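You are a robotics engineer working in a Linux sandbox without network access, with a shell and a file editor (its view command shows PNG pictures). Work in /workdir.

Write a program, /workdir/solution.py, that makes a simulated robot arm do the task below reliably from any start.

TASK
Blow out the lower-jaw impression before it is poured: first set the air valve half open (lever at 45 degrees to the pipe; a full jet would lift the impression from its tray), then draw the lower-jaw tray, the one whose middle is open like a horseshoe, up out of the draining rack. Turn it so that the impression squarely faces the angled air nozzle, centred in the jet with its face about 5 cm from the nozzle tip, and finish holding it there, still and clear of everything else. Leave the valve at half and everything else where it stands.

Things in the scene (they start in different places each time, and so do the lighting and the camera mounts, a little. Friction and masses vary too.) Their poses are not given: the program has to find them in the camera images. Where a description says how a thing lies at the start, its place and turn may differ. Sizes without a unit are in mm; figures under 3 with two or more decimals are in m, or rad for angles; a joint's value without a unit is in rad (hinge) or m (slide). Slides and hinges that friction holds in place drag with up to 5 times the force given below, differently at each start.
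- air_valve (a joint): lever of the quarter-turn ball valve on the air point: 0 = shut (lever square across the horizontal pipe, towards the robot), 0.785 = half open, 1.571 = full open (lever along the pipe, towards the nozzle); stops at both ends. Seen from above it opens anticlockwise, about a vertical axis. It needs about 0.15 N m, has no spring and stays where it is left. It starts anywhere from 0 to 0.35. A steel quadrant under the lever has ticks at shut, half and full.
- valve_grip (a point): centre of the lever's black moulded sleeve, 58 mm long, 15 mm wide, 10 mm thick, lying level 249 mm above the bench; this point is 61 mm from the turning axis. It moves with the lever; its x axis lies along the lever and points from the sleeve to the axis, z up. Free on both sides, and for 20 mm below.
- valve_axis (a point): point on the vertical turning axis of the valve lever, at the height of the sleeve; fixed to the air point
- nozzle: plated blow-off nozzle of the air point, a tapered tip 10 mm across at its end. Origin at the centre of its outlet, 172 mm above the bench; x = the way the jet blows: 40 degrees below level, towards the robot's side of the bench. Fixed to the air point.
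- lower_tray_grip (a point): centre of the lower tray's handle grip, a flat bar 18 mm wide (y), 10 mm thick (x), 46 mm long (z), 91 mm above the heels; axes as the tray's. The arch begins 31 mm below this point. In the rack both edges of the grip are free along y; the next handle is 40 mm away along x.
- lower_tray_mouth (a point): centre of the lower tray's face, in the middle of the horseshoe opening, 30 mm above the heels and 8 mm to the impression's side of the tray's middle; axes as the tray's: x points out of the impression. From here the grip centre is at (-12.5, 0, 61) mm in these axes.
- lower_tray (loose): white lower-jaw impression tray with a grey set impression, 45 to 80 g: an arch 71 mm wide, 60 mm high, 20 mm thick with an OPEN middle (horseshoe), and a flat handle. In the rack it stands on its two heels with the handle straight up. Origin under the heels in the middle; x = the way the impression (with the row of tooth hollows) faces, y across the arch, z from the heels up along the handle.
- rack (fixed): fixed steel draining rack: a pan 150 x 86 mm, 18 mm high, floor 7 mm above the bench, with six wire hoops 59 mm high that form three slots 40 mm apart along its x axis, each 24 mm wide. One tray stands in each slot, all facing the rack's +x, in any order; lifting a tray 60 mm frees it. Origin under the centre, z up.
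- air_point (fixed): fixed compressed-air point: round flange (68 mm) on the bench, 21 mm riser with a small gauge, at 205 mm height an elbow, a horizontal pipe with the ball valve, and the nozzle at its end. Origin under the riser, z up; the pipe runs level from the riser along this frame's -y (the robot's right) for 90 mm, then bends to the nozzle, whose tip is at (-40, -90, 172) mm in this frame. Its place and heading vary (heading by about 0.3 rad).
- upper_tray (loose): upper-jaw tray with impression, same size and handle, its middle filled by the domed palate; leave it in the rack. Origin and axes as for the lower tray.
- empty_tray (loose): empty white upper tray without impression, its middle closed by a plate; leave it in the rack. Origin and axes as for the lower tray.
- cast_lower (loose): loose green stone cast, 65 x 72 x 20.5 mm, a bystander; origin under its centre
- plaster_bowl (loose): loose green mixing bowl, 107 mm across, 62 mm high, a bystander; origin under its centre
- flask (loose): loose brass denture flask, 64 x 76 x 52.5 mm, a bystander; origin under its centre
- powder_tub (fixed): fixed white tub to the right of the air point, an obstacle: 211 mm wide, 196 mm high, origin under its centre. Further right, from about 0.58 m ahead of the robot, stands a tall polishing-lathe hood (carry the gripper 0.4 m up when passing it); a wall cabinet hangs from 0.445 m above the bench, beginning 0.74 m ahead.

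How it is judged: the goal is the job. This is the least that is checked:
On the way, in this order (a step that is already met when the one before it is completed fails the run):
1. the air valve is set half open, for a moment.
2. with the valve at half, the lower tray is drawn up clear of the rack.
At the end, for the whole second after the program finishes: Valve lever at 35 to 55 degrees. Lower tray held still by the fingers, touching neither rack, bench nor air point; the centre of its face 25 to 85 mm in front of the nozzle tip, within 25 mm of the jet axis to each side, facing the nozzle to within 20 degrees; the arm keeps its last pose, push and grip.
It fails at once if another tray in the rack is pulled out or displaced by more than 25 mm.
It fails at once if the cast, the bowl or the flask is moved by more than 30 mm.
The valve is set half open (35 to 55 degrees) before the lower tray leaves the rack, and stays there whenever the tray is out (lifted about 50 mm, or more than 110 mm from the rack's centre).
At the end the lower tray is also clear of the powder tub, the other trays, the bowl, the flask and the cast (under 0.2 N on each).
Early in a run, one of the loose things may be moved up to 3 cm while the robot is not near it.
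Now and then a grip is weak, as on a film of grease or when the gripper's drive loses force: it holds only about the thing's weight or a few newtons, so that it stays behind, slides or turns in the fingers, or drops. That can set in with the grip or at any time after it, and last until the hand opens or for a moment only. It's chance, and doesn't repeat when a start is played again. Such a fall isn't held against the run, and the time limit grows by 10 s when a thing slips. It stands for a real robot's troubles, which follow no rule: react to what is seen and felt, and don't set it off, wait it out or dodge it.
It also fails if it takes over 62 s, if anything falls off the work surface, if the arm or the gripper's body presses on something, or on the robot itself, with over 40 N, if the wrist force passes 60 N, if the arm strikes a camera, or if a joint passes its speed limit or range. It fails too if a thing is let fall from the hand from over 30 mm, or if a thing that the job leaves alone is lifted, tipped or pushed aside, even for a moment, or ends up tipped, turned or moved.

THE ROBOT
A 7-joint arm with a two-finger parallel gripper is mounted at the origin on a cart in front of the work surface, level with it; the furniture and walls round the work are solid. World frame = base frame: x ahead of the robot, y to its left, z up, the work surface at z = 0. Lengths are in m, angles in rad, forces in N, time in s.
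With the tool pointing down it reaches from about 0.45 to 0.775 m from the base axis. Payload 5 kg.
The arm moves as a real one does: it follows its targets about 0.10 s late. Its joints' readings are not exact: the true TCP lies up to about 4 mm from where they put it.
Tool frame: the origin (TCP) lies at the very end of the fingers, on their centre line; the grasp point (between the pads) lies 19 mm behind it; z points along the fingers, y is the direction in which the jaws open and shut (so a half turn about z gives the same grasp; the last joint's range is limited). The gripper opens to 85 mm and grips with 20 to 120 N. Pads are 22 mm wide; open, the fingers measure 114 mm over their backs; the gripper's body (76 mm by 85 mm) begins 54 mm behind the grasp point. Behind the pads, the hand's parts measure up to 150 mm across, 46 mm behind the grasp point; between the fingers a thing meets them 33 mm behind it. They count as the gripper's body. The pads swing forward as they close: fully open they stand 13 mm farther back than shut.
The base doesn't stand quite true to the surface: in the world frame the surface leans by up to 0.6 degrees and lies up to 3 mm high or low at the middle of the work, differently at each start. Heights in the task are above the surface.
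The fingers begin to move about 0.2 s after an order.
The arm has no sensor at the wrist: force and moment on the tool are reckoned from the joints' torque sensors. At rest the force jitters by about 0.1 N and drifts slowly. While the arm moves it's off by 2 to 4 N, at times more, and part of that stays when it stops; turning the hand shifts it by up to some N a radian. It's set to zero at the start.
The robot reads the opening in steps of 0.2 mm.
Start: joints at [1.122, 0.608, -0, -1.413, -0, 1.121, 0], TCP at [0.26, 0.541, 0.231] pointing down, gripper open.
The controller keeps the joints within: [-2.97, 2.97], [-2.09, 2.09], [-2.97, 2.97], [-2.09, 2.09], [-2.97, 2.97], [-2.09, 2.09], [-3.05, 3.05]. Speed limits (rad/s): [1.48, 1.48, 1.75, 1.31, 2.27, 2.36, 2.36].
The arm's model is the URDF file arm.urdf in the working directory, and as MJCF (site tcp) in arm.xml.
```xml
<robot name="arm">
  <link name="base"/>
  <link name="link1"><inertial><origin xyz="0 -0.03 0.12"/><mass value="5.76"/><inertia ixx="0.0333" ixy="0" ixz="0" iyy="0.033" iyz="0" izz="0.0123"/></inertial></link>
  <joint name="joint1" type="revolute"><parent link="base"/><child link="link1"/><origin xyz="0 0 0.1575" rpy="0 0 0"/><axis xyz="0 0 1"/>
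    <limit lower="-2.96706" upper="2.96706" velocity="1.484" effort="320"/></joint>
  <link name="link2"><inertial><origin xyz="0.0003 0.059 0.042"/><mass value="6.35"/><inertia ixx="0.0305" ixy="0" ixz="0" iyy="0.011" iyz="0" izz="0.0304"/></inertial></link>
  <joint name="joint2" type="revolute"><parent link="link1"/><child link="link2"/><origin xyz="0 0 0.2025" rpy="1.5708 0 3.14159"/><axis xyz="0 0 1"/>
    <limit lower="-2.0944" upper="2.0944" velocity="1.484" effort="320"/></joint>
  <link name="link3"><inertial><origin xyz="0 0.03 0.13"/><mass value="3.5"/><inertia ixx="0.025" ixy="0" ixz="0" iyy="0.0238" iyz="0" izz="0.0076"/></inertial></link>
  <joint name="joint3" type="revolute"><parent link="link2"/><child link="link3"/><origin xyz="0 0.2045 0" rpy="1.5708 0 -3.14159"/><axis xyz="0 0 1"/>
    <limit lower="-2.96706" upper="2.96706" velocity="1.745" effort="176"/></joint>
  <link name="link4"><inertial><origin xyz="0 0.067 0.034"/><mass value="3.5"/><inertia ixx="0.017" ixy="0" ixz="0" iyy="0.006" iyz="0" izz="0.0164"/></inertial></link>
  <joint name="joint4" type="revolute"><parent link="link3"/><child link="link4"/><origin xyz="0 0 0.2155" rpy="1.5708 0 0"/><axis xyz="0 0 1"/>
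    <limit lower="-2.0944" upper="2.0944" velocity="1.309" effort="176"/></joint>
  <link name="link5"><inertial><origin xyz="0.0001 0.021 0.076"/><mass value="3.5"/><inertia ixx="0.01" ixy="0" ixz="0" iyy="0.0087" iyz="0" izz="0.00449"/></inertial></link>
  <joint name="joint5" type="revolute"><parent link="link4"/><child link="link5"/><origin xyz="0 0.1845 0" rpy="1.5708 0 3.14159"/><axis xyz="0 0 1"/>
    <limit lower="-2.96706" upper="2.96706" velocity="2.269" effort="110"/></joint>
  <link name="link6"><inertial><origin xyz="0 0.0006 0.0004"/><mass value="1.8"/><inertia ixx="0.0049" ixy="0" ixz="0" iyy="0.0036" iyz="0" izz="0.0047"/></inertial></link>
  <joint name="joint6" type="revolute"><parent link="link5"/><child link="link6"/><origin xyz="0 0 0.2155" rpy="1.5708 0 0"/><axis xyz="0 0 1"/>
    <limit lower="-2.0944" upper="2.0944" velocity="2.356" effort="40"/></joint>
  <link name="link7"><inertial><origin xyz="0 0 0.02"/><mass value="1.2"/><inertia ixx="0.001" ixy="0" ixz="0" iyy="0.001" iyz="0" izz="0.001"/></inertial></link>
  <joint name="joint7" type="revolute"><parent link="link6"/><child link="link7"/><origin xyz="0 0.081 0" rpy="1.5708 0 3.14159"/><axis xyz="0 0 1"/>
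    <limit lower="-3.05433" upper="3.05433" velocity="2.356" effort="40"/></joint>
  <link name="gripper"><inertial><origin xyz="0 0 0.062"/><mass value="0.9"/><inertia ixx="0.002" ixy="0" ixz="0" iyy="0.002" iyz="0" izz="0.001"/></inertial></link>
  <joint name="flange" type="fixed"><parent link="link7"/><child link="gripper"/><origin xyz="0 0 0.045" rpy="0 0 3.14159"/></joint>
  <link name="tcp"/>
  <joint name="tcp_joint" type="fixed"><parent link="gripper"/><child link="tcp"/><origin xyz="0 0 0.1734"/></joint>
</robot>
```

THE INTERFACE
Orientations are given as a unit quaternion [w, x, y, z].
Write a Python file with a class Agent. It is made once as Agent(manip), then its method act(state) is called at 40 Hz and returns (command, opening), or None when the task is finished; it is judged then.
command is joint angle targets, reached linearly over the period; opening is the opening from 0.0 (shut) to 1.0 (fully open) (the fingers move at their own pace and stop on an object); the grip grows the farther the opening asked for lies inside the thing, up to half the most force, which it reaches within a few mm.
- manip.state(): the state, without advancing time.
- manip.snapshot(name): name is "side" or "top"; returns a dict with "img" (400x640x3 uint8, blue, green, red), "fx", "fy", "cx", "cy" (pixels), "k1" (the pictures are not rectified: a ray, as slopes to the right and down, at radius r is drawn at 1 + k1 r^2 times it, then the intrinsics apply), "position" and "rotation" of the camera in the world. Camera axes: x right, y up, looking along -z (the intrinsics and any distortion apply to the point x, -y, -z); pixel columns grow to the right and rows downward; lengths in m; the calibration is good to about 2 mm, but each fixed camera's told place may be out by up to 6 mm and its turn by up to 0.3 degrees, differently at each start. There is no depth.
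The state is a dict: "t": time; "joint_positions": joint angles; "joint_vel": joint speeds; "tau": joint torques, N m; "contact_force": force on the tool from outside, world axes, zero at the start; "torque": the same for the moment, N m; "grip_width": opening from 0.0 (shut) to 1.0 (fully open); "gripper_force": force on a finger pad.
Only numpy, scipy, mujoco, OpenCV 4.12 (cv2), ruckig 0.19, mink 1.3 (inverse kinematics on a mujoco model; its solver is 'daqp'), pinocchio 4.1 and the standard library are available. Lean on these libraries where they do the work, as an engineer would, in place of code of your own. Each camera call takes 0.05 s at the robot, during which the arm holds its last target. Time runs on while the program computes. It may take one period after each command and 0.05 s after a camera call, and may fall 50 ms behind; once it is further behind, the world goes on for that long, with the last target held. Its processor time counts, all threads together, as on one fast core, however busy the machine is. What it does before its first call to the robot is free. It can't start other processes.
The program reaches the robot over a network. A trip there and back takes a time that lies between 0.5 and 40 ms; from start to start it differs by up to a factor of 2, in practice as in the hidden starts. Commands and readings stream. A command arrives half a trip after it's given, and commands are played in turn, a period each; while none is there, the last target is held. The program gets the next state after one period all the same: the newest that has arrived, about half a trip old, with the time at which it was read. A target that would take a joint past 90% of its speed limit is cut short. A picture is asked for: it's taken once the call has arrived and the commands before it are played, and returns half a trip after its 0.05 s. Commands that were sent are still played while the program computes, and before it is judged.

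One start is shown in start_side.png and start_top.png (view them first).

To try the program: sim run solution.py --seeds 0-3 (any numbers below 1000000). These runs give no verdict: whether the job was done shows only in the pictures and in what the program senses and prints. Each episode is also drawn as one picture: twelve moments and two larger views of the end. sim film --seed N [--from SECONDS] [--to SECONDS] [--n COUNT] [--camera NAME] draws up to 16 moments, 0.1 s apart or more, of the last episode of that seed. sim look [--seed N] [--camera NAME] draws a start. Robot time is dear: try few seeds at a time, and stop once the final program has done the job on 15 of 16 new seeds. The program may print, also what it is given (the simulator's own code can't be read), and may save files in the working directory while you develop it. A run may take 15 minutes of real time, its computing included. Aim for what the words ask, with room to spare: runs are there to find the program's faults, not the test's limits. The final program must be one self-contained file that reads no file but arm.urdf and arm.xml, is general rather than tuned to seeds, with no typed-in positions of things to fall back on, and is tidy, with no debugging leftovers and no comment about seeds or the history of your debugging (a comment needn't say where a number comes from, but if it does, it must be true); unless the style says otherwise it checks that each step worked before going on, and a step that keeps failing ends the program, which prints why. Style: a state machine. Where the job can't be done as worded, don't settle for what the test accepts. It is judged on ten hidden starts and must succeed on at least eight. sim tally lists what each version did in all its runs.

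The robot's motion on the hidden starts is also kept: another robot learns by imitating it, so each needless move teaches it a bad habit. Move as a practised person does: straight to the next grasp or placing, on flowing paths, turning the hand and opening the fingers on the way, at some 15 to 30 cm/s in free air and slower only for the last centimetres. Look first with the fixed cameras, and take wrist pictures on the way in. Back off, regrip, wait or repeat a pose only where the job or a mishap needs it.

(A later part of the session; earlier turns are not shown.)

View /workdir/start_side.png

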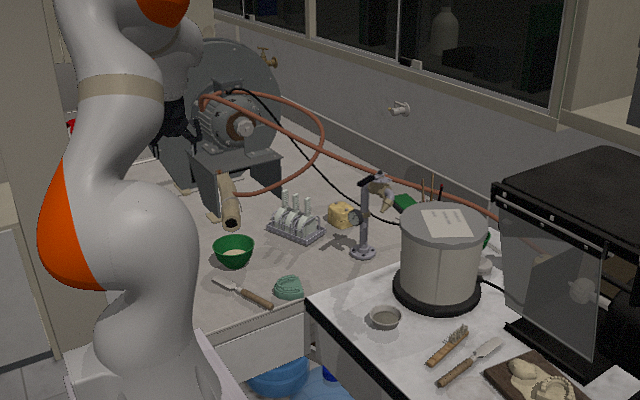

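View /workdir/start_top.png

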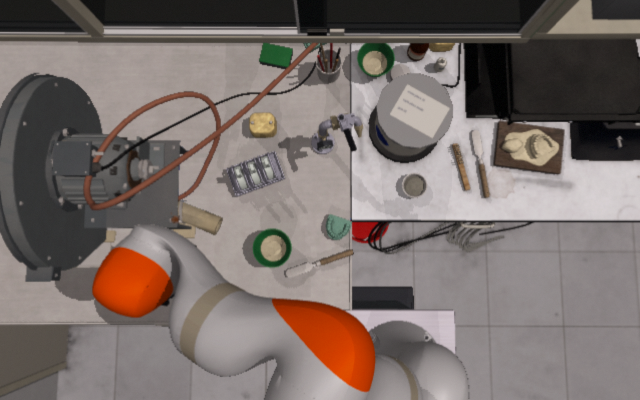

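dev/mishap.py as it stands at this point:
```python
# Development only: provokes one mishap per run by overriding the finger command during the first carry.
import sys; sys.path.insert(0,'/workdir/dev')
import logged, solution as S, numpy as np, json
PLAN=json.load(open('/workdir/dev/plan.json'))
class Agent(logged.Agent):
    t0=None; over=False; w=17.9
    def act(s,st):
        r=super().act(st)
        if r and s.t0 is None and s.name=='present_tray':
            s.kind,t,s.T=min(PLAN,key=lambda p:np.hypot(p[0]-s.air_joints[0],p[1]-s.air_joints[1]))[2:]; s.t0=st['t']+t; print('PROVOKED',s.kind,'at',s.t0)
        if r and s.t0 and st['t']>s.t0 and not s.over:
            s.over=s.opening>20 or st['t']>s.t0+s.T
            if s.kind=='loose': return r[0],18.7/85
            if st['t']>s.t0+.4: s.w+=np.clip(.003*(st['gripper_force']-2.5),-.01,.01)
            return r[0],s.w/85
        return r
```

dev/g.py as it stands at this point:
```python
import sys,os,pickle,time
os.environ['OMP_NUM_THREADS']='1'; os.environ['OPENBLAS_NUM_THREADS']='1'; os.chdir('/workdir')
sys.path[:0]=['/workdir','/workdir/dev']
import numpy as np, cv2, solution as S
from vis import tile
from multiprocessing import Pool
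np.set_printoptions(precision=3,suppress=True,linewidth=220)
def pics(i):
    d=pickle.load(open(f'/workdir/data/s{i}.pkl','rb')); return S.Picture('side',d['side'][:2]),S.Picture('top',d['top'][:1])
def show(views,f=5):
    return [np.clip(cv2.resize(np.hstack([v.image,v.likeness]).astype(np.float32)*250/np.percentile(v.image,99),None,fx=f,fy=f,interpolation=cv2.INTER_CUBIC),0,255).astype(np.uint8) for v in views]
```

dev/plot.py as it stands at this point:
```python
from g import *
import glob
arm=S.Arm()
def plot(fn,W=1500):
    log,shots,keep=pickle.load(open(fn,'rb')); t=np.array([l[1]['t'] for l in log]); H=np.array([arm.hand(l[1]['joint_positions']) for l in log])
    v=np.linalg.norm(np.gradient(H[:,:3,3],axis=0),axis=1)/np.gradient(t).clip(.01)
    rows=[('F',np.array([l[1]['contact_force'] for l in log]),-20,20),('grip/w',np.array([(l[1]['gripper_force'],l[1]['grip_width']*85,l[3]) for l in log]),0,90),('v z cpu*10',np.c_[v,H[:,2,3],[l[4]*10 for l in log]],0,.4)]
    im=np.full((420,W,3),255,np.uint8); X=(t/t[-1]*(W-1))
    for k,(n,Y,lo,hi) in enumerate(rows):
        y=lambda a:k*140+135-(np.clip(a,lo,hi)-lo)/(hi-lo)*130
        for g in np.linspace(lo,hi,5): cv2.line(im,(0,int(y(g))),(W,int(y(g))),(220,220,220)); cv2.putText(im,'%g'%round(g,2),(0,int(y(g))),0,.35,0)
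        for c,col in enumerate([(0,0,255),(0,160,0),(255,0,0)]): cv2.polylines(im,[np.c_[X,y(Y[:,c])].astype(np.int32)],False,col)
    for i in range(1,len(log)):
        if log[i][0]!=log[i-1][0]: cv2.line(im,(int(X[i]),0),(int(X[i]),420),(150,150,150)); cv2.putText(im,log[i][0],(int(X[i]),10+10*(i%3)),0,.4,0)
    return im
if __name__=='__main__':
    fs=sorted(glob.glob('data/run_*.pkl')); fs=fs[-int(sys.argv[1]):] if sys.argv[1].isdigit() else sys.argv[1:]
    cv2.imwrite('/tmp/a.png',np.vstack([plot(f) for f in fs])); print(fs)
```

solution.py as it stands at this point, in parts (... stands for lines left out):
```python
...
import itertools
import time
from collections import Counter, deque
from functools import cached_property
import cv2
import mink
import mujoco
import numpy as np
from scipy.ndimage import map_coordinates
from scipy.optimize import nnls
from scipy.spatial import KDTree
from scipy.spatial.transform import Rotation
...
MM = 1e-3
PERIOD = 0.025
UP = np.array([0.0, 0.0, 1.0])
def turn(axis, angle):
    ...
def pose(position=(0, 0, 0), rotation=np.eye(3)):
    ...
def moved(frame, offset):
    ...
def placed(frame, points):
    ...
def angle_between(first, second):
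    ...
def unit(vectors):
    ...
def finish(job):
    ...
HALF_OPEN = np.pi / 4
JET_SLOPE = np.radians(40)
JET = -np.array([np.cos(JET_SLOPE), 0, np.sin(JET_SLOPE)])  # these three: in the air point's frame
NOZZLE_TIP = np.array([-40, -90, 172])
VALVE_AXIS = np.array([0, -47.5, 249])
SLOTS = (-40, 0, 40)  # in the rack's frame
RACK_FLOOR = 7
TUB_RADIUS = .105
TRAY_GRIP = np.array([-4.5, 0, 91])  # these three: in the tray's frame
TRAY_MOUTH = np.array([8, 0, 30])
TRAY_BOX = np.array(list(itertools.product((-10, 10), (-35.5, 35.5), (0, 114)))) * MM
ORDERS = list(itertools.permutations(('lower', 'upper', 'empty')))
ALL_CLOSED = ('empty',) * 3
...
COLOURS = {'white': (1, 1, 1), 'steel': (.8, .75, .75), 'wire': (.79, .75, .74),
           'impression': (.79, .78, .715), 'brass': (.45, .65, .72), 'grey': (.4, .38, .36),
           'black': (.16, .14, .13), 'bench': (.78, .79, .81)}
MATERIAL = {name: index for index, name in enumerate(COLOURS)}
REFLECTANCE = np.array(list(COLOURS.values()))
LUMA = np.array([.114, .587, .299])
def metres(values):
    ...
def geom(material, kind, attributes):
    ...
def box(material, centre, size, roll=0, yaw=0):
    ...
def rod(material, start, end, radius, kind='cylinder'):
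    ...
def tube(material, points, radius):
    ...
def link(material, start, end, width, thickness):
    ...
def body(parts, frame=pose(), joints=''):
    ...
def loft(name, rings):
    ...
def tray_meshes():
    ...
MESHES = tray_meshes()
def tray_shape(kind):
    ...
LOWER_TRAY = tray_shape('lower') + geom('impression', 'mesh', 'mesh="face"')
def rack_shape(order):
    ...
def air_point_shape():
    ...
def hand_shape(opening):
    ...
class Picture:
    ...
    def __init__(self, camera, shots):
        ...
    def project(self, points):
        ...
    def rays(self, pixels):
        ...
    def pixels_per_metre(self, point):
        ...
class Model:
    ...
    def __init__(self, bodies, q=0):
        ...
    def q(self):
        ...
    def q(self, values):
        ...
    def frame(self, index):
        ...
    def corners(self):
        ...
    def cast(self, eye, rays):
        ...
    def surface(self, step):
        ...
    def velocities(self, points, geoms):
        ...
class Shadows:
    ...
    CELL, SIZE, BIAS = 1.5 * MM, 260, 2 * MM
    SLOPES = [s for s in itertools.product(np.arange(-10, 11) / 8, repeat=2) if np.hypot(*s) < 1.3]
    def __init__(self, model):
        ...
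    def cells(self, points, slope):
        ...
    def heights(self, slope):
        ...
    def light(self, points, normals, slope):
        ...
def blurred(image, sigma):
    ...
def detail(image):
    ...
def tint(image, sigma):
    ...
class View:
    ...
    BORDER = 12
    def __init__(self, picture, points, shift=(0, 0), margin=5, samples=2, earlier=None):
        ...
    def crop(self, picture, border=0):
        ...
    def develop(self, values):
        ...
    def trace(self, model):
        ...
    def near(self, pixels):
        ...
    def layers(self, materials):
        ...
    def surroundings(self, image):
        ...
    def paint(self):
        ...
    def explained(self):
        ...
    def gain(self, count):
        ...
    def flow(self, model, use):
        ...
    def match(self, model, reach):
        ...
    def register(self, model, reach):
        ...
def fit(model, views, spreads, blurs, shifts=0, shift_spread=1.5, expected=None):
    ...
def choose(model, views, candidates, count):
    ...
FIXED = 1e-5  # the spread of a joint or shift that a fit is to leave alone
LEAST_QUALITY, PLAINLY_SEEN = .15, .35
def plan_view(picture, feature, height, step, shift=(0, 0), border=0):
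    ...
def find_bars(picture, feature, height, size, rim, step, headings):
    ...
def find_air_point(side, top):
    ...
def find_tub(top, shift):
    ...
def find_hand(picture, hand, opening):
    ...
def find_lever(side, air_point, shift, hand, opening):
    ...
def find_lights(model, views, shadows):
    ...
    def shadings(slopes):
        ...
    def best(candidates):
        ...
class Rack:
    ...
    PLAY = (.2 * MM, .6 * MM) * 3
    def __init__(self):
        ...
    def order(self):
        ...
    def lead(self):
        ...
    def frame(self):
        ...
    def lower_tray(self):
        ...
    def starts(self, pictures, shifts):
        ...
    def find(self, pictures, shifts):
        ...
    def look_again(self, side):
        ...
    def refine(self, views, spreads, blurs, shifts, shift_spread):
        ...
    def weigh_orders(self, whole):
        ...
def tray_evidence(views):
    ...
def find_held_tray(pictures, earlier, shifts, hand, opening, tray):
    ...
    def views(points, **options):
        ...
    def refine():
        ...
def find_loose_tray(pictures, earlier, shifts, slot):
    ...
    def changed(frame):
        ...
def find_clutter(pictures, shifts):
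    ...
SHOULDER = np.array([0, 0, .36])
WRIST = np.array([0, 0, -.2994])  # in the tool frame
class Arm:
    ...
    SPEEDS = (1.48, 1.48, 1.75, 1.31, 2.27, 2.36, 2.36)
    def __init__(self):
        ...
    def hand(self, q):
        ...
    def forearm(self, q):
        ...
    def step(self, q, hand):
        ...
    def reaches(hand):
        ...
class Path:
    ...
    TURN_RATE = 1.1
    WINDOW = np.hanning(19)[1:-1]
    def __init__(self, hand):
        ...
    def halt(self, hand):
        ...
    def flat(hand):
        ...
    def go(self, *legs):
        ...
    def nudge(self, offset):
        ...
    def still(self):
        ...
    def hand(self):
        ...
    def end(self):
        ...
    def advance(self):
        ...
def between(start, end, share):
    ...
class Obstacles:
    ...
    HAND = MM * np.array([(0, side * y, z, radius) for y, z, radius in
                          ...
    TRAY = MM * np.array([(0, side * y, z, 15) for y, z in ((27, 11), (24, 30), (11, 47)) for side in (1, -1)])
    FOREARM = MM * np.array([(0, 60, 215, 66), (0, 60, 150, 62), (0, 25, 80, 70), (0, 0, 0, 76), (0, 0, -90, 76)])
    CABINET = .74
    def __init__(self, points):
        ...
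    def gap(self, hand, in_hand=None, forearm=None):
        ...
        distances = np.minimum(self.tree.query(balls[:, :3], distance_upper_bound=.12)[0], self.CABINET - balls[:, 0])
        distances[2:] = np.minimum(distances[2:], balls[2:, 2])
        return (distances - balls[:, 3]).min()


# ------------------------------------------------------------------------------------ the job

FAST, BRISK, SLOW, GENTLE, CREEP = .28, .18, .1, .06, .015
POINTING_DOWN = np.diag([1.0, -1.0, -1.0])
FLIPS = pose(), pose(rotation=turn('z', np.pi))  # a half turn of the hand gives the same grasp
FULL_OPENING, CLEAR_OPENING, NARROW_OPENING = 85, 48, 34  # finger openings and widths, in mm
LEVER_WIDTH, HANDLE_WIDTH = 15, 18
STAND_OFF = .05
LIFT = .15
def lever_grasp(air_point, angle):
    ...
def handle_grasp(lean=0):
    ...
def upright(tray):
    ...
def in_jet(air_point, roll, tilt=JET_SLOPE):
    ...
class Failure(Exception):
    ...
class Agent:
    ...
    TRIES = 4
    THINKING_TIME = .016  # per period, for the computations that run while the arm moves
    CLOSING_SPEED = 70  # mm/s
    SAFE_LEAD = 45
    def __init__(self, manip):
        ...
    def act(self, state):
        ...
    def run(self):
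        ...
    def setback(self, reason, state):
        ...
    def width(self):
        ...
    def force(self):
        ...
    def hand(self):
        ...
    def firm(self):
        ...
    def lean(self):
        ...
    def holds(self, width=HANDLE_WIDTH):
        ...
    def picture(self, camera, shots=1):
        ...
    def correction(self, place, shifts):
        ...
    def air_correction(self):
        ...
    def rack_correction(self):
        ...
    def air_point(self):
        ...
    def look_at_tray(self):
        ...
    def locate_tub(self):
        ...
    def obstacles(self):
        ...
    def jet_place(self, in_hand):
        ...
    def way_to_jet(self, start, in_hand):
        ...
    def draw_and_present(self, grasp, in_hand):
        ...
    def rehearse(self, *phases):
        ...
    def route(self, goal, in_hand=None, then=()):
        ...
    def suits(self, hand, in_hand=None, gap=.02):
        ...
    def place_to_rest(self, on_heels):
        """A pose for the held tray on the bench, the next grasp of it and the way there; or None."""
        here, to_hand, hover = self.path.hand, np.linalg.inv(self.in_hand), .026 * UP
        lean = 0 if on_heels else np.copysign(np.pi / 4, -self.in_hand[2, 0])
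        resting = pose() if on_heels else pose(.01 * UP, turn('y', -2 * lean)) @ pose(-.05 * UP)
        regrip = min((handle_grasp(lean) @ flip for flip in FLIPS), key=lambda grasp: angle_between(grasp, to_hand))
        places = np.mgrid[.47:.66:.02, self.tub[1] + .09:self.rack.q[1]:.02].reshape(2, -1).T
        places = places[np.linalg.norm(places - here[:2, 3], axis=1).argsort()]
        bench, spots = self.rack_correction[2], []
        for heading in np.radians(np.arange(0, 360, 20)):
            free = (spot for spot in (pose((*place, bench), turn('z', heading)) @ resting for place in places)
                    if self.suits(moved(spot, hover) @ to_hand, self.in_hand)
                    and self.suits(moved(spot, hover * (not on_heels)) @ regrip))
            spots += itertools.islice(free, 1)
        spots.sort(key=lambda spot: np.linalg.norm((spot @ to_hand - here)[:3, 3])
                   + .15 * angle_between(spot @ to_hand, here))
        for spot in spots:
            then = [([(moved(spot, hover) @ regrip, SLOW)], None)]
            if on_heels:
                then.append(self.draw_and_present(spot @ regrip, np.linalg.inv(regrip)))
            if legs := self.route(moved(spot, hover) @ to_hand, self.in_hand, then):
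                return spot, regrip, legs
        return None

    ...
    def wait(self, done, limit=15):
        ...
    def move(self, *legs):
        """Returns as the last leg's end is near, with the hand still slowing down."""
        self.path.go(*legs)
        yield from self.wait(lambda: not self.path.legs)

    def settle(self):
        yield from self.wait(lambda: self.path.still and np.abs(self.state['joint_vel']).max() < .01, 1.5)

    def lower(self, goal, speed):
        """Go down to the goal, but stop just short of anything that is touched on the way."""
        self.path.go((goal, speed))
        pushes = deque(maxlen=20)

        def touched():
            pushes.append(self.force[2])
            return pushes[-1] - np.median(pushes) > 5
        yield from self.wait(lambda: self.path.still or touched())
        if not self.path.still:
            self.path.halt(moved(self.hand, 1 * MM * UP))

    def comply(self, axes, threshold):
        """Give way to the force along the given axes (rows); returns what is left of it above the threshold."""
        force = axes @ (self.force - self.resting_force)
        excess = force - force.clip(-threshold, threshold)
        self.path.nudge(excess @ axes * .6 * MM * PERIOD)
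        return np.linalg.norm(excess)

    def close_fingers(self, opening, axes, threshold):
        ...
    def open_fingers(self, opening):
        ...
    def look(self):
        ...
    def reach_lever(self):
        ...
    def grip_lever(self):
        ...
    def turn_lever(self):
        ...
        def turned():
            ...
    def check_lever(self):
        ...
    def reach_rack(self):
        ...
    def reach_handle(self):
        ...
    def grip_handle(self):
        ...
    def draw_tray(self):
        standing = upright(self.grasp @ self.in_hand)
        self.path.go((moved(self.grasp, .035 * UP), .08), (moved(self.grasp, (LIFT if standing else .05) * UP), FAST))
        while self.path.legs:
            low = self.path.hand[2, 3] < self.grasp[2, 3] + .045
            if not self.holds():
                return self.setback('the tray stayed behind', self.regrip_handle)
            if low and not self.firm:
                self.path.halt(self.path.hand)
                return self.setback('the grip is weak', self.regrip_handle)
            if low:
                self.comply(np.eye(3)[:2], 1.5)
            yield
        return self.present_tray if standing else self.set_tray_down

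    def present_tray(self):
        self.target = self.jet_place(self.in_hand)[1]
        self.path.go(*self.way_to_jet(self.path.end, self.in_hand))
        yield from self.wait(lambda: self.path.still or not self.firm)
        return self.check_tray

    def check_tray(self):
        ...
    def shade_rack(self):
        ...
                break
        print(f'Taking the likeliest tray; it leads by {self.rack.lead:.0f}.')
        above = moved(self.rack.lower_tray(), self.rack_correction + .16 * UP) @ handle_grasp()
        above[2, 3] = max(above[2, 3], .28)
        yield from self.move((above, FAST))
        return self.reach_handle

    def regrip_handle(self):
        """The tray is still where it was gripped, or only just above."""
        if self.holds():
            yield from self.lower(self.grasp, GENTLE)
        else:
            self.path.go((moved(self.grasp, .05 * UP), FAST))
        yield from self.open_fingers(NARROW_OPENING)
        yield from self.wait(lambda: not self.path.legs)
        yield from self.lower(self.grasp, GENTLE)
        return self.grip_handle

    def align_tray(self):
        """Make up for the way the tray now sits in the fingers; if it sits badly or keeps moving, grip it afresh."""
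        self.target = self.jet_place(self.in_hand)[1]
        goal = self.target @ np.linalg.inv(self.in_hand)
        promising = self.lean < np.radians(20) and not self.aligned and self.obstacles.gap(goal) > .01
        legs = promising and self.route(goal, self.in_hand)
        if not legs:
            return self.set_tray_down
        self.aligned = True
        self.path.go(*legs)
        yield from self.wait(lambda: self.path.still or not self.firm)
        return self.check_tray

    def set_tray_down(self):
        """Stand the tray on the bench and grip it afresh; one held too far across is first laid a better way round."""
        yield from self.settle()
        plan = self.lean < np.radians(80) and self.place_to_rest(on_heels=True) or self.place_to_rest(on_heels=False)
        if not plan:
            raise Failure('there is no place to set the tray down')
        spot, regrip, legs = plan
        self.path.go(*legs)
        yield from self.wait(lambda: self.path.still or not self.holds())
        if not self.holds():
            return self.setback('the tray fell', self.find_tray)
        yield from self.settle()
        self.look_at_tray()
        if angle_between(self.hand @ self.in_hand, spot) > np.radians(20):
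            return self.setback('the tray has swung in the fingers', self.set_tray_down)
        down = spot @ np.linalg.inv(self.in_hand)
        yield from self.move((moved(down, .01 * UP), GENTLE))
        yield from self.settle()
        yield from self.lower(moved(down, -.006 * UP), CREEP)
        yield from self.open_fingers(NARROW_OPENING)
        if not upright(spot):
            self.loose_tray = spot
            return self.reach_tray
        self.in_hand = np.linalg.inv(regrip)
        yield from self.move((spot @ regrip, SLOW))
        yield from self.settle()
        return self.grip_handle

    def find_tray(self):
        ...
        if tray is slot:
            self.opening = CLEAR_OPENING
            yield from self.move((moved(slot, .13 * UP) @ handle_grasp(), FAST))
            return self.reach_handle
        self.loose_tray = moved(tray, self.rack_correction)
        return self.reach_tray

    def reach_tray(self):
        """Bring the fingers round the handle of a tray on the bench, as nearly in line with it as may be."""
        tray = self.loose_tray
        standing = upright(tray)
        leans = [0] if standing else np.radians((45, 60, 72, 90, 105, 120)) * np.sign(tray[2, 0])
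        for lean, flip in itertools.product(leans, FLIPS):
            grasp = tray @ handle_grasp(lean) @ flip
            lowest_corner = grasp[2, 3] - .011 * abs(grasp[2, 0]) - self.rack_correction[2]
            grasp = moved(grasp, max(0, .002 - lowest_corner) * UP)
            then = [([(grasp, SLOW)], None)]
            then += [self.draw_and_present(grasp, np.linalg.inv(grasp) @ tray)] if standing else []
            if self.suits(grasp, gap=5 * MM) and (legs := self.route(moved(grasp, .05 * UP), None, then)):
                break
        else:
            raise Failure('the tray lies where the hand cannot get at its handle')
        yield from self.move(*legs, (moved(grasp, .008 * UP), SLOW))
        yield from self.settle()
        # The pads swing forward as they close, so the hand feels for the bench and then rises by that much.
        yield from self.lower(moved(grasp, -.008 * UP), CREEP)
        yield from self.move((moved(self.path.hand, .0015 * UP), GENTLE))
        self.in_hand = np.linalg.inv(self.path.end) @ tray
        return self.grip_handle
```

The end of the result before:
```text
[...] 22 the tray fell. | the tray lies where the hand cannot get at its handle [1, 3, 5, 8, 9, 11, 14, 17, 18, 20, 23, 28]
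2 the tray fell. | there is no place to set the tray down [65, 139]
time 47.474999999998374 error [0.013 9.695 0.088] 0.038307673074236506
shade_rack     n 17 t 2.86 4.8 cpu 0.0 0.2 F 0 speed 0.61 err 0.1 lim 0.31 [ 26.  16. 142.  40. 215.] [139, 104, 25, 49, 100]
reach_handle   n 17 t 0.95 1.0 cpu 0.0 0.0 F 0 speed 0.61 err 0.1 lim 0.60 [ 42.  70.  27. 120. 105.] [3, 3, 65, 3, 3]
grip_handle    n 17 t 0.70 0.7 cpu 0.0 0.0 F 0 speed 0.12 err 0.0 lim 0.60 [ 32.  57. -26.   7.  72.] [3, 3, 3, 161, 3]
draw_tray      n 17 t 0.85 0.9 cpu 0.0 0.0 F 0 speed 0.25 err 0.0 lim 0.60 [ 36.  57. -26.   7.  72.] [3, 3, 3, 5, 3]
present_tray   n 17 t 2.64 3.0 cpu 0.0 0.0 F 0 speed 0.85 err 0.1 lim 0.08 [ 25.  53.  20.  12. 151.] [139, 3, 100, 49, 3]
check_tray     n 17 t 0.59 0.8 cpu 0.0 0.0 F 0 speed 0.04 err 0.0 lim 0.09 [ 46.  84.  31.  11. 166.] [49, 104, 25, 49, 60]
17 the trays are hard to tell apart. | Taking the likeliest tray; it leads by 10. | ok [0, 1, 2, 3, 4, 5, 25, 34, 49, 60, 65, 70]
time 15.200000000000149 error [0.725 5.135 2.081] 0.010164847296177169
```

```bash
cd /workdir && export OMP_NUM_THREADS=1 && sim run dev/mishap.py --seeds 7,22,41 | grep -v "_lever\| look \|reach_rack\|reach_handle"; sim tally | tail -2; python -c "
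import cv2,numpy as np,glob,os
cv2.imwrite('/tmp/b.png',np.vstack([cv2.imread(max(glob.glob(f'pics/film_*_{s}.png'),key=os.path.getmtime))[675:] for s in (7,22,41)]))"
```

View /tmp/b.png

```text
seed 7: ran (16.19 s, 1.29 s of it while the program computed)
  peaks (forces smoothed over 0.04 s; joint_speed as a share of its limit): {'wrist_N': 24.91, 'joint_speed': 0.63}
  printed:
    7.21 grip_handle w=47.9 lever=0.778 jobs=0
    7.96 draw_tray w=17.1 lever=0.778 jobs=0
    8.81 present_tray w=17.1 lever=0.778 jobs=0
    PROVOKED loose at 9.408299999999999
    9.66 check_tray w=18.1 lever=0.778 jobs=0
    At 10.6 s: the tray fell.
    10.63 find_tray w=9.1 lever=0.778 jobs=0
    13.97 reach_tray w=33.9 lever=0.778 jobs=0
    Stopped: the tray lies where the hand cannot get at its handle.
    air [ 0.567  0.215 -0.074  0.228] order ('lower', 'empty', 'upper') lead 440 q 0.63 hand [-3.73404557 -0.67079162]
    data/run_227199_16688.pkl
seed 22: ran (16.25 s, 1.31 s of it while the program computed)
  peaks (forces smoothed over 0.04 s; joint_speed as a share of its limit): {'wrist_N': 16.41, 'joint_speed': 0.6}
  printed:
    7.37 grip_handle w=47.9 lever=0.799 jobs=0
    8.34 draw_tray w=17.1 lever=0.799 jobs=0
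    9.19 present_tray w=17.1 lever=0.799 jobs=0
    PROVOKED loose at 9.6417
    9.92 check_tray w=18.1 lever=0.799 jobs=0
    At 10.9 s: the tray fell.
    10.92 find_tray w=9.1 lever=0.799 jobs=0
    14.03 reach_tray w=33.9 lever=0.799 jobs=0
    Stopped: the tray lies where the hand cannot get at its handle.
    air [ 0.65   0.302 -0.057 -0.01 ] order ('empty', 'upper', 'lower') lead 276 q 0.56 hand [-1.9652296 -1.0734352]
    data/run_227217_16689.pkl
seed 41: ran (22.79 s, 2.09 s of it while the program computed)
  peaks (forces smoothed over 0.04 s; joint_speed as a share of its limit): {'wrist_N': 52.63, 'joint_speed': 0.58}
  printed:
    7.67 grip_handle w=47.9 lever=0.771 jobs=0
    8.42 draw_tray w=17.1 lever=0.771 jobs=0
    9.27 present_tray w=17.1 lever=0.771 jobs=0
    PROVOKED loose at 9.4667
    9.74 check_tray w=18.1 lever=0.771 jobs=0
    At 10.7 s: the tray fell.
    10.67 find_tray w=9.1 lever=0.771 jobs=0
    14.08 reach_tray w=33.9 lever=0.771 jobs=0
    19.54 grip_handle w=34.1 lever=0.771 jobs=0
    20.09 draw_tray w=16.0 lever=0.771 jobs=0
    20.59 set_tray_down w=16.0 lever=0.771 jobs=0
    Stopped: there is no place to set the tray down.
    air [0.624 0.235 0.117 0.244] order ('lower', 'upper', 'empty') lead 288 q 0.60 hand [-1.3278404  -0.91343972]
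    data/run_227219_16690.pkl
seed 7 drawn, picture: /workdir/pics/film_40_7.png
seed 22 drawn, picture: /workdir/pics/film_40_22.png
seed 41 drawn, picture: /workdir/pics/film_40_41.png
3 run
version 6, dev/mishap.py: 10 runs, on seeds 3,7,11,20,22,30,41,90; peak wrist force 53 N, highest fall 102 mm, largest shift of a thing to be left alone 3 mm
The program as it stands hasn't run.
```

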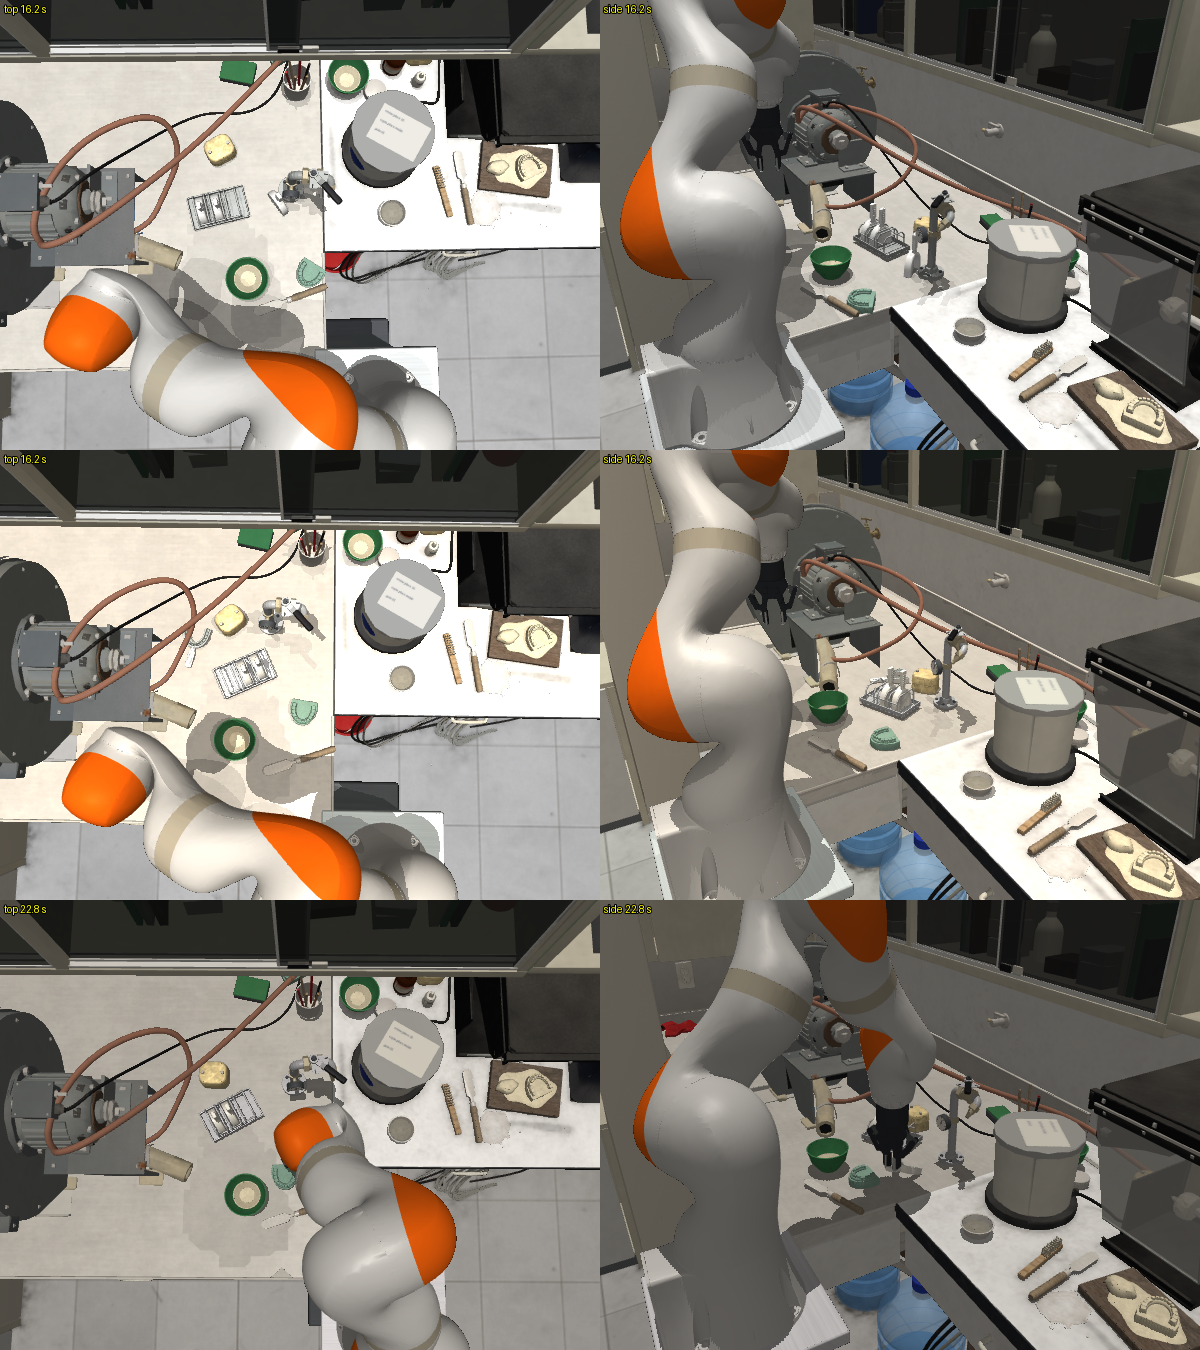

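```bash
cd /workdir && export OMP_NUM_THREADS=1 && cat > dev/replay.py <<'E'
from g import *
def revive(fn,at=-1):
    log,shots,keep=pickle.load(open(fn,'rb')); pic=lambda n,c:S.Picture(c,[x[3] for x in shots if x[:2]==(n,c)][-2:])
    class M:
        def state(s): return log[at][1]
    R0=S.Rack.__init__; S.Rack.__init__=lambda s:None; a=S.Agent(M()); S.Rack.__init__=R0
    a.rack.__dict__.update(keep['rack']); a.__dict__.update({k:v for k,v in keep.items() if k!='rack'}); a.first_pictures=a.overview=pic('look','side'),pic('look','top')
    if any(x[0]=='find_tray' for x in shots): a.overview=pic('find_tray','side'),pic('find_tray','top')
    a.q=log[at][2]; a.path=S.Path(log[at][5]); a.home=a.arm.hand(log[0][2]); return a,log,shots
E
cat > dev/v25.py <<'E'
from replay import *
L=[]
for fn in('data/run_227199_16688.pkl','data/run_227217_16689.pkl','data/run_227219_16690.pkl'):
    a,log,shots=revive(fn); te=S.tray_evidence; V=[]
    def tev(v): r=te(v); V.append((r,v)); return r
    S.tray_evidence=tev; T=S.finish(S.find_loose_tray(a.overview,a.first_pictures,a.rack.shifts,a.rack.lower_tray())); S.tray_evidence=te
    print(T,[(int(r[0]),round(float(r[1]),2)) for r,v in V]); V.sort(key=lambda x:-x[0][0]); L+=show(V[0][1],6)
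    for lean in np.radians((-60,-45,-30,-15,0,15,30,45,60,72,90,105,120)):
        g=a.loose_tray@S.handle_grasp(lean); g=S.moved(g,max(0,.002-g[2,3]+.011*abs(g[2,0]))*S.UP); w=S.placed(g,S.WRIST)
        print('%d:%3.0f/%3.0f%s'%(np.degrees(lean).round(),np.linalg.norm(w-S.SHOULDER)*1e3,a.obstacles.gap(g)*1e3,'*' if a.suits(g,gap=.005) else ' '),end=' ')
    print()
cv2.imwrite('/tmp/b.png',tile(L,2))
print(np.degrees(a.lean),a.obstacles.gap(a.path.hand,a.in_hand)); r0=a.rehearse
def reh(*p): r=r0(*p); print(len(p),int(r),end='; '); return r
a.rehearse=reh; print(a.place_to_rest(False))
print([(l[0][:4],round(l[1]['contact_force'][2]),round(l[1]['gripper_force']),round(a.arm.hand(l[1]['joint_positions'])[2,3]*1e3,1)) for l in log if 19.2<l[1]['t']<20.5])
E
python dev/v25.py
```

View /tmp/b.png

```text
[[-0.584 -0.812  0.     0.53 ]
 [ 0.812 -0.584  0.     0.249]
 [ 0.     0.     1.     0.   ]
 [ 0.     0.     0.     1.   ]] [(10730, 0.11), (10105, 0.1), (-7833, -0.09), (13753, 0.14), (-12708, -0.17), (-49329, -0.6), (86551, 0.73), (86440, 0.73), (20783, 0.23)]
-60:694/-53  -45:663/-25  -30:633/-40  -15:608/-28  0:589/-11  15:579/ -4  30:578/  3  45:587/  3  60:605/  2  72:624/  1  90:658/-42  105:689/-65  120:720/-133  
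[[ 0.     0.233 -0.972  0.631]
 [-0.     0.972  0.233  0.492]
 [ 1.     0.     0.     0.01 ]
 [ 0.     0.     0.     1.   ]] [(32797, 0.37), (25612, 0.3), (27227, 0.31), (20096, 0.23), (17750, 0.21), (19756, 0.23), (11808, 0.18), (19580, 0.25), (20846, 0.27)]
-60:906/-324  -45:860/-279  -30:813/-220  -15:765/-147  0:723/-69  15:691/-42  30:673/-12  45:671/ -6  60:684/ 10  72:704/ 20  90:747/ 14  105:791/ 13  120:837/-25  
[[ 0.    -0.477 -0.879  0.508]
 [ 0.     0.879 -0.477  0.248]
 [ 1.     0.     0.     0.01 ]
 [ 0.     0.     0.     1.   ]] [(75050, 0.65), (74868, 0.65), (74769, 0.65), (36538, 0.34), (27702, 0.26), (34405, 0.36), (15476, 0.27), (12580, 0.22), (16207, 0.28)]
-60:688/-324  -45:621/-279  -30:549/-220  -15:471/-147  0:398/-69  15:338/-21  30:306/-13  45:310/-10  60:348/ -1  72:395/  6  90:480/  8* 105:554/  8* 120:625/  8* 
89.99986556759463 0.028520688471403263
None
[('reac', 2, 0, np.float64(2.0)), ('reac', 2, 0, np.float64(1.6)), ('reac', 2, 0, np.float64(1.2)), ('reac', 2, 0, np.float64(0.8)), ('reac', 2, 0, np.float64(0.5)), ('reac', 2, 0, np.float64(0.1)), ('reac', 2, 0, np.float64(-0.3)), ('reac', 2, 0, np.float64(-0.7)), ('reac', 1, 0, np.float64(-1.0)), ('reac', 1, 0, np.float64(-1.4)), ('reac', 2, 0, np.float64(-1.8)), ('reac', 1, 0, np.float64(-2.2)), ('reac', 22, 11, np.float64(-2.5)), ('grip', 45, 22, np.float64(-2.7)), ('grip', 62, 30, np.float64(-2.9)), ('grip', 64, 32, np.float64(-2.8)), ('grip', 27, 13, np.float64(-2.5)), ('grip', 1, 0, np.float64(-2.3)), ('grip', 1, 0, np.float64(-2.0)), ('grip', 0, 0, np.float64(-1.8)), ('grip', 0, 0, np.float64(-1.6)), ('grip', 0, 0, np.float64(-1.5)), ('grip', 0, 0, np.float64(-1.3)), ('grip', 0, 0, np.float64(-1.2)), ('grip', 0, 0, np.float64(-1.0)), ('grip', 0, 0, np.float64(-0.9)), ('grip', 0, 0, np.float64(-0.7)), ('grip', 0, 0, np.float64(-0.6)), ('grip', 0, 0, np.float64(-0.4)), ('grip', 0, 0, np.float64(-0.3)), ('grip', -1, 0, np.float64(-0.2)), ('grip', -1, 0, np.float64(-0.1)), ('grip',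 0, 13, np.float64(-0.1)), ('grip', 1, 48, np.float64(-0.1)), ('grip', 1, 60, np.float64(-0.0)), ('draw', 1, 60, np.float64(-0.0)), ('draw', 1, 60, np.float64(0.0)), ('draw', 1, 60, np.float64(0.0)), ('draw', 1, 60, np.float64(0.0)), ('draw', 1, 60, np.float64(0.0)), ('draw', 0, 60, np.float64(0.0)), ('draw', 0, 60, np.float64(0.1)), ('draw', -1, 60, np.float64(0.1)), ('draw', -1, 60, np.float64(0.3)), ('draw', -1, 60, np.float64(0.5)), ('draw', -1, 60, np.float64(0.8)), ('draw', -2, 60, np.float64(1.4)), ('draw', -2, 60, np.float64(2.1)), ('draw', -2, 60, np.float64(2.9)), ('draw', -1, 60, np.float64(4.0)), ('draw', -2, 60, np.float64(5.3)), ('draw', -2, 60, np.float64(6.8))]
```

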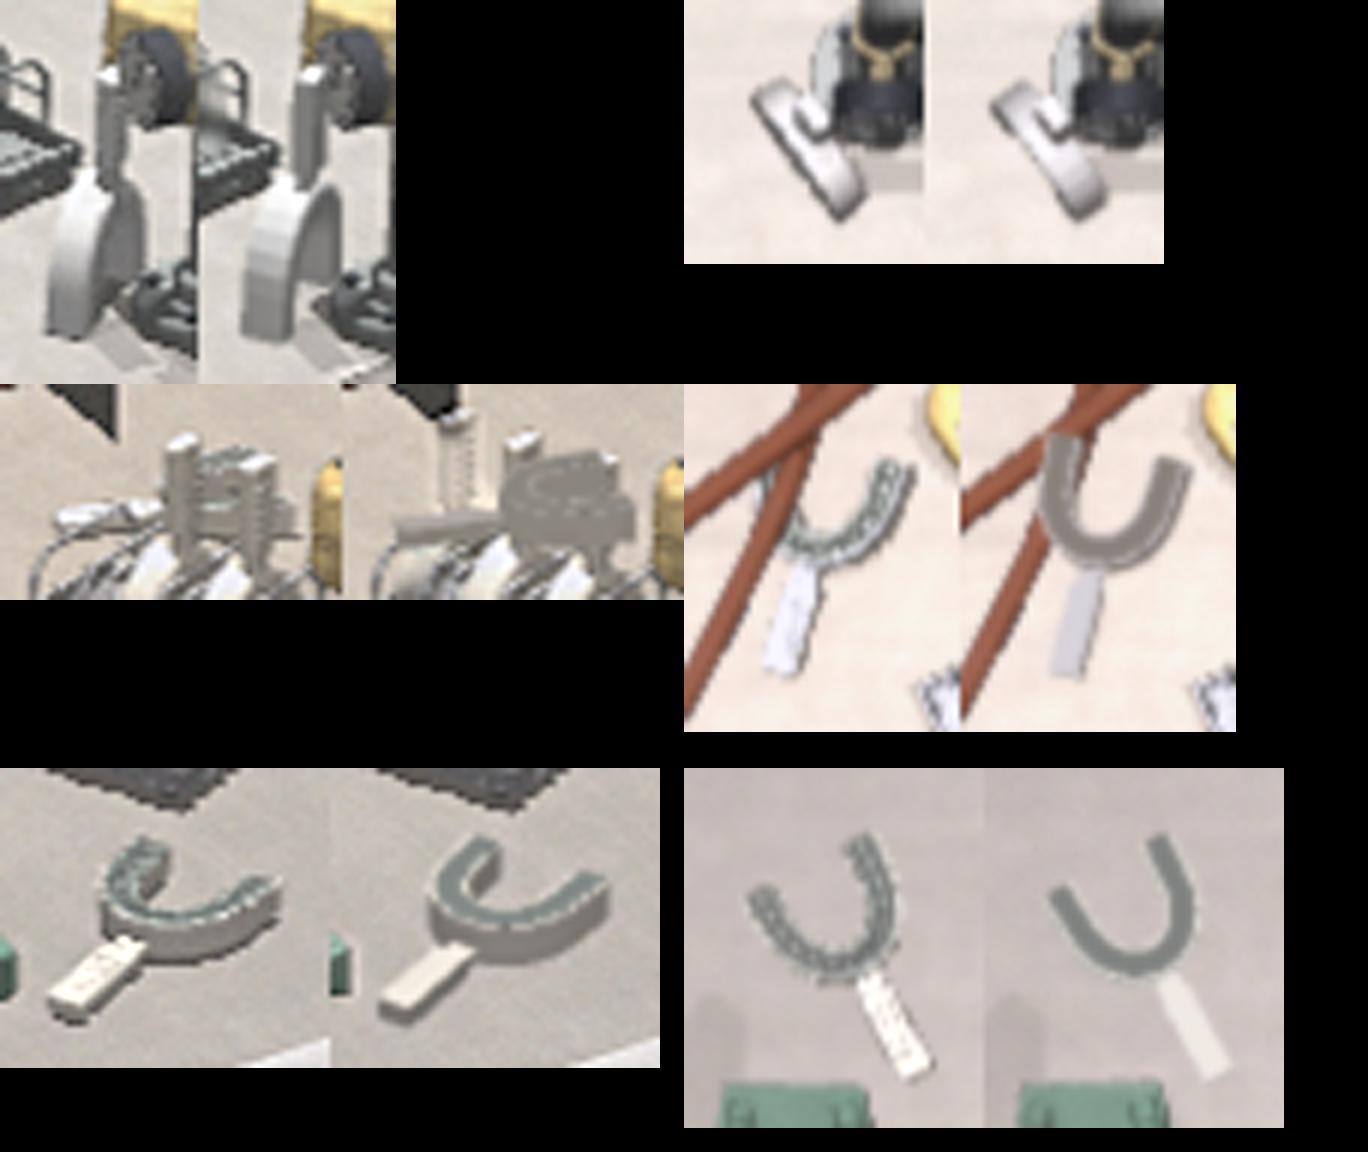

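```bash
cd /workdir && export OMP_NUM_THREADS=1 && python - <<'E'
s=open('solution.py').read()
def rep(a,b,new):
    global s
    i=s.index(a); j=s.index(b,i) if b else len(s); s=s[:i]+new+s[j:]
def sub(a,b):
    global s
    assert s.count(a)==1,a; s=s.replace(a,b)
sub("GENTLE, CREEP = .28, .18, .1, .06, .015","GENTLE, CREEP = .28, .18, .1, .075, .007")
sub("(moved(self.grasp, .035 * UP), .08)","(moved(self.grasp, .035 * UP), GENTLE)")
sub("np.linalg.inv(self.in_hand), .026 * UP","np.linalg.inv(self.in_hand), .032 * UP")
rep("    def lower(self","    def comply",'''    def touch_down(self, hand):
        """Feel for the bench from just above the pose at which it should be met, and stop just short of it."""
        yield from self.move((moved(hand, .01 * UP), GENTLE))
        yield from self.settle()
        self.path.go((moved(hand, -.007 * UP), CREEP))
        pushes = deque(maxlen=20)

        def touched():
            pushes.append(self.force[2])
            return pushes[-1] - np.median(pushes) > 4
        yield from self.wait(lambda: self.path.still or touched())
        self.path.halt(moved(self.hand, 1 * MM * UP))

''')
rep("        standing = upright(self.grasp @ self.in_hand)","    def present_tray",'''        in_line = self.lean < np.radians(10)
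        self.path.go((moved(self.grasp, .035 * UP), GENTLE), (moved(self.grasp, (LIFT if in_line else .05) * UP), FAST))
        while self.path.legs:
            risen = self.path.hand[2, 3] - self.grasp[2, 3]
            if not self.holds():
                self.path.go((moved(self.grasp, .05 * UP), FAST))
                return self.setback('the tray stayed behind', self.regrip_handle)
            if risen < .02 and not self.firm:
                self.path.halt(self.path.hand)
                return self.setback('the grip is weak', self.regrip_handle)
            if risen < .045:
                self.comply(np.eye(3)[:2], 1.5)
            yield
        return self.present_tray if in_line else self.set_tray_down

''')
rep("    def regrip_handle(self):","    def align_tray",'''    def regrip_handle(self):
        yield from self.open_fingers(NARROW_OPENING)
        yield from self.move((self.grasp, SLOW))
        yield from self.settle()
        return self.grip_handle

''')
rep("        down = spot @ np.linalg.inv(self.in_hand)","        yield from self.open_fingers(NARROW_OPENING)\n        if not upright","        yield from self.touch_down(spot @ np.linalg.inv(self.in_hand))\n")
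rep("    def reach_tray(self):",None,'''    def reach_tray(self):
        """Bring the fingers round the handle of a tray on the bench, as nearly in line with it as may be."""
        tray = self.loose_tray
        leans = (0, 20, -20, 40, -40) if upright(tray) else np.copysign((45, 60, 72, 90, 105, 120), tray[2, 0])
        for lean, flip in itertools.product(np.radians(leans), FLIPS):
            grasp = tray @ handle_grasp(lean) @ flip
            sunk = self.rack_correction[2] + .011 * abs(grasp[2, 0]) - grasp[2, 3]  # the pads' lowest corner
            grasp = moved(grasp, max(0, sunk + .002) * UP)
            above = grasp @ pose((0, 0, -.045)) if upright(tray) else moved(grasp, .045 * UP)
            then = [([(grasp, SLOW)], None)]
            if lean == 0:
                then.append(self.draw_and_present(grasp, np.linalg.inv(grasp) @ tray))
            if self.suits(grasp, gap=2 * MM) and (legs := self.route(above, None, then)):
                break
        else:
            raise Failure('the hand cannot get at the handle where the tray has landed')
        yield from self.move(*legs)
        if sunk > -.005:
            yield from self.touch_down(moved(grasp, -.002 * UP))
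            grasp = moved(self.path.hand, 1.5 * MM * UP)  # the pads swing forward as they close
        yield from self.move((grasp, SLOW))
        yield from self.settle()
        self.in_hand = np.linalg.inv(grasp) @ tray
        return self.grip_handle
''')
open('solution.py','w').write(s)
E
python dev/fake.py drop 40 | tail -7; python dev/fake.py weak 2 | tail -3; sim run dev/mishap.py --seeds 7,41 | grep -v "_lever\| look \|reach_rack\|reach_handle"; sim tally | tail -2; python dev/plot.py 2
```

View /tmp/a.png

```text
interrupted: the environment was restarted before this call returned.
```

```text
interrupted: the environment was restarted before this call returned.
```

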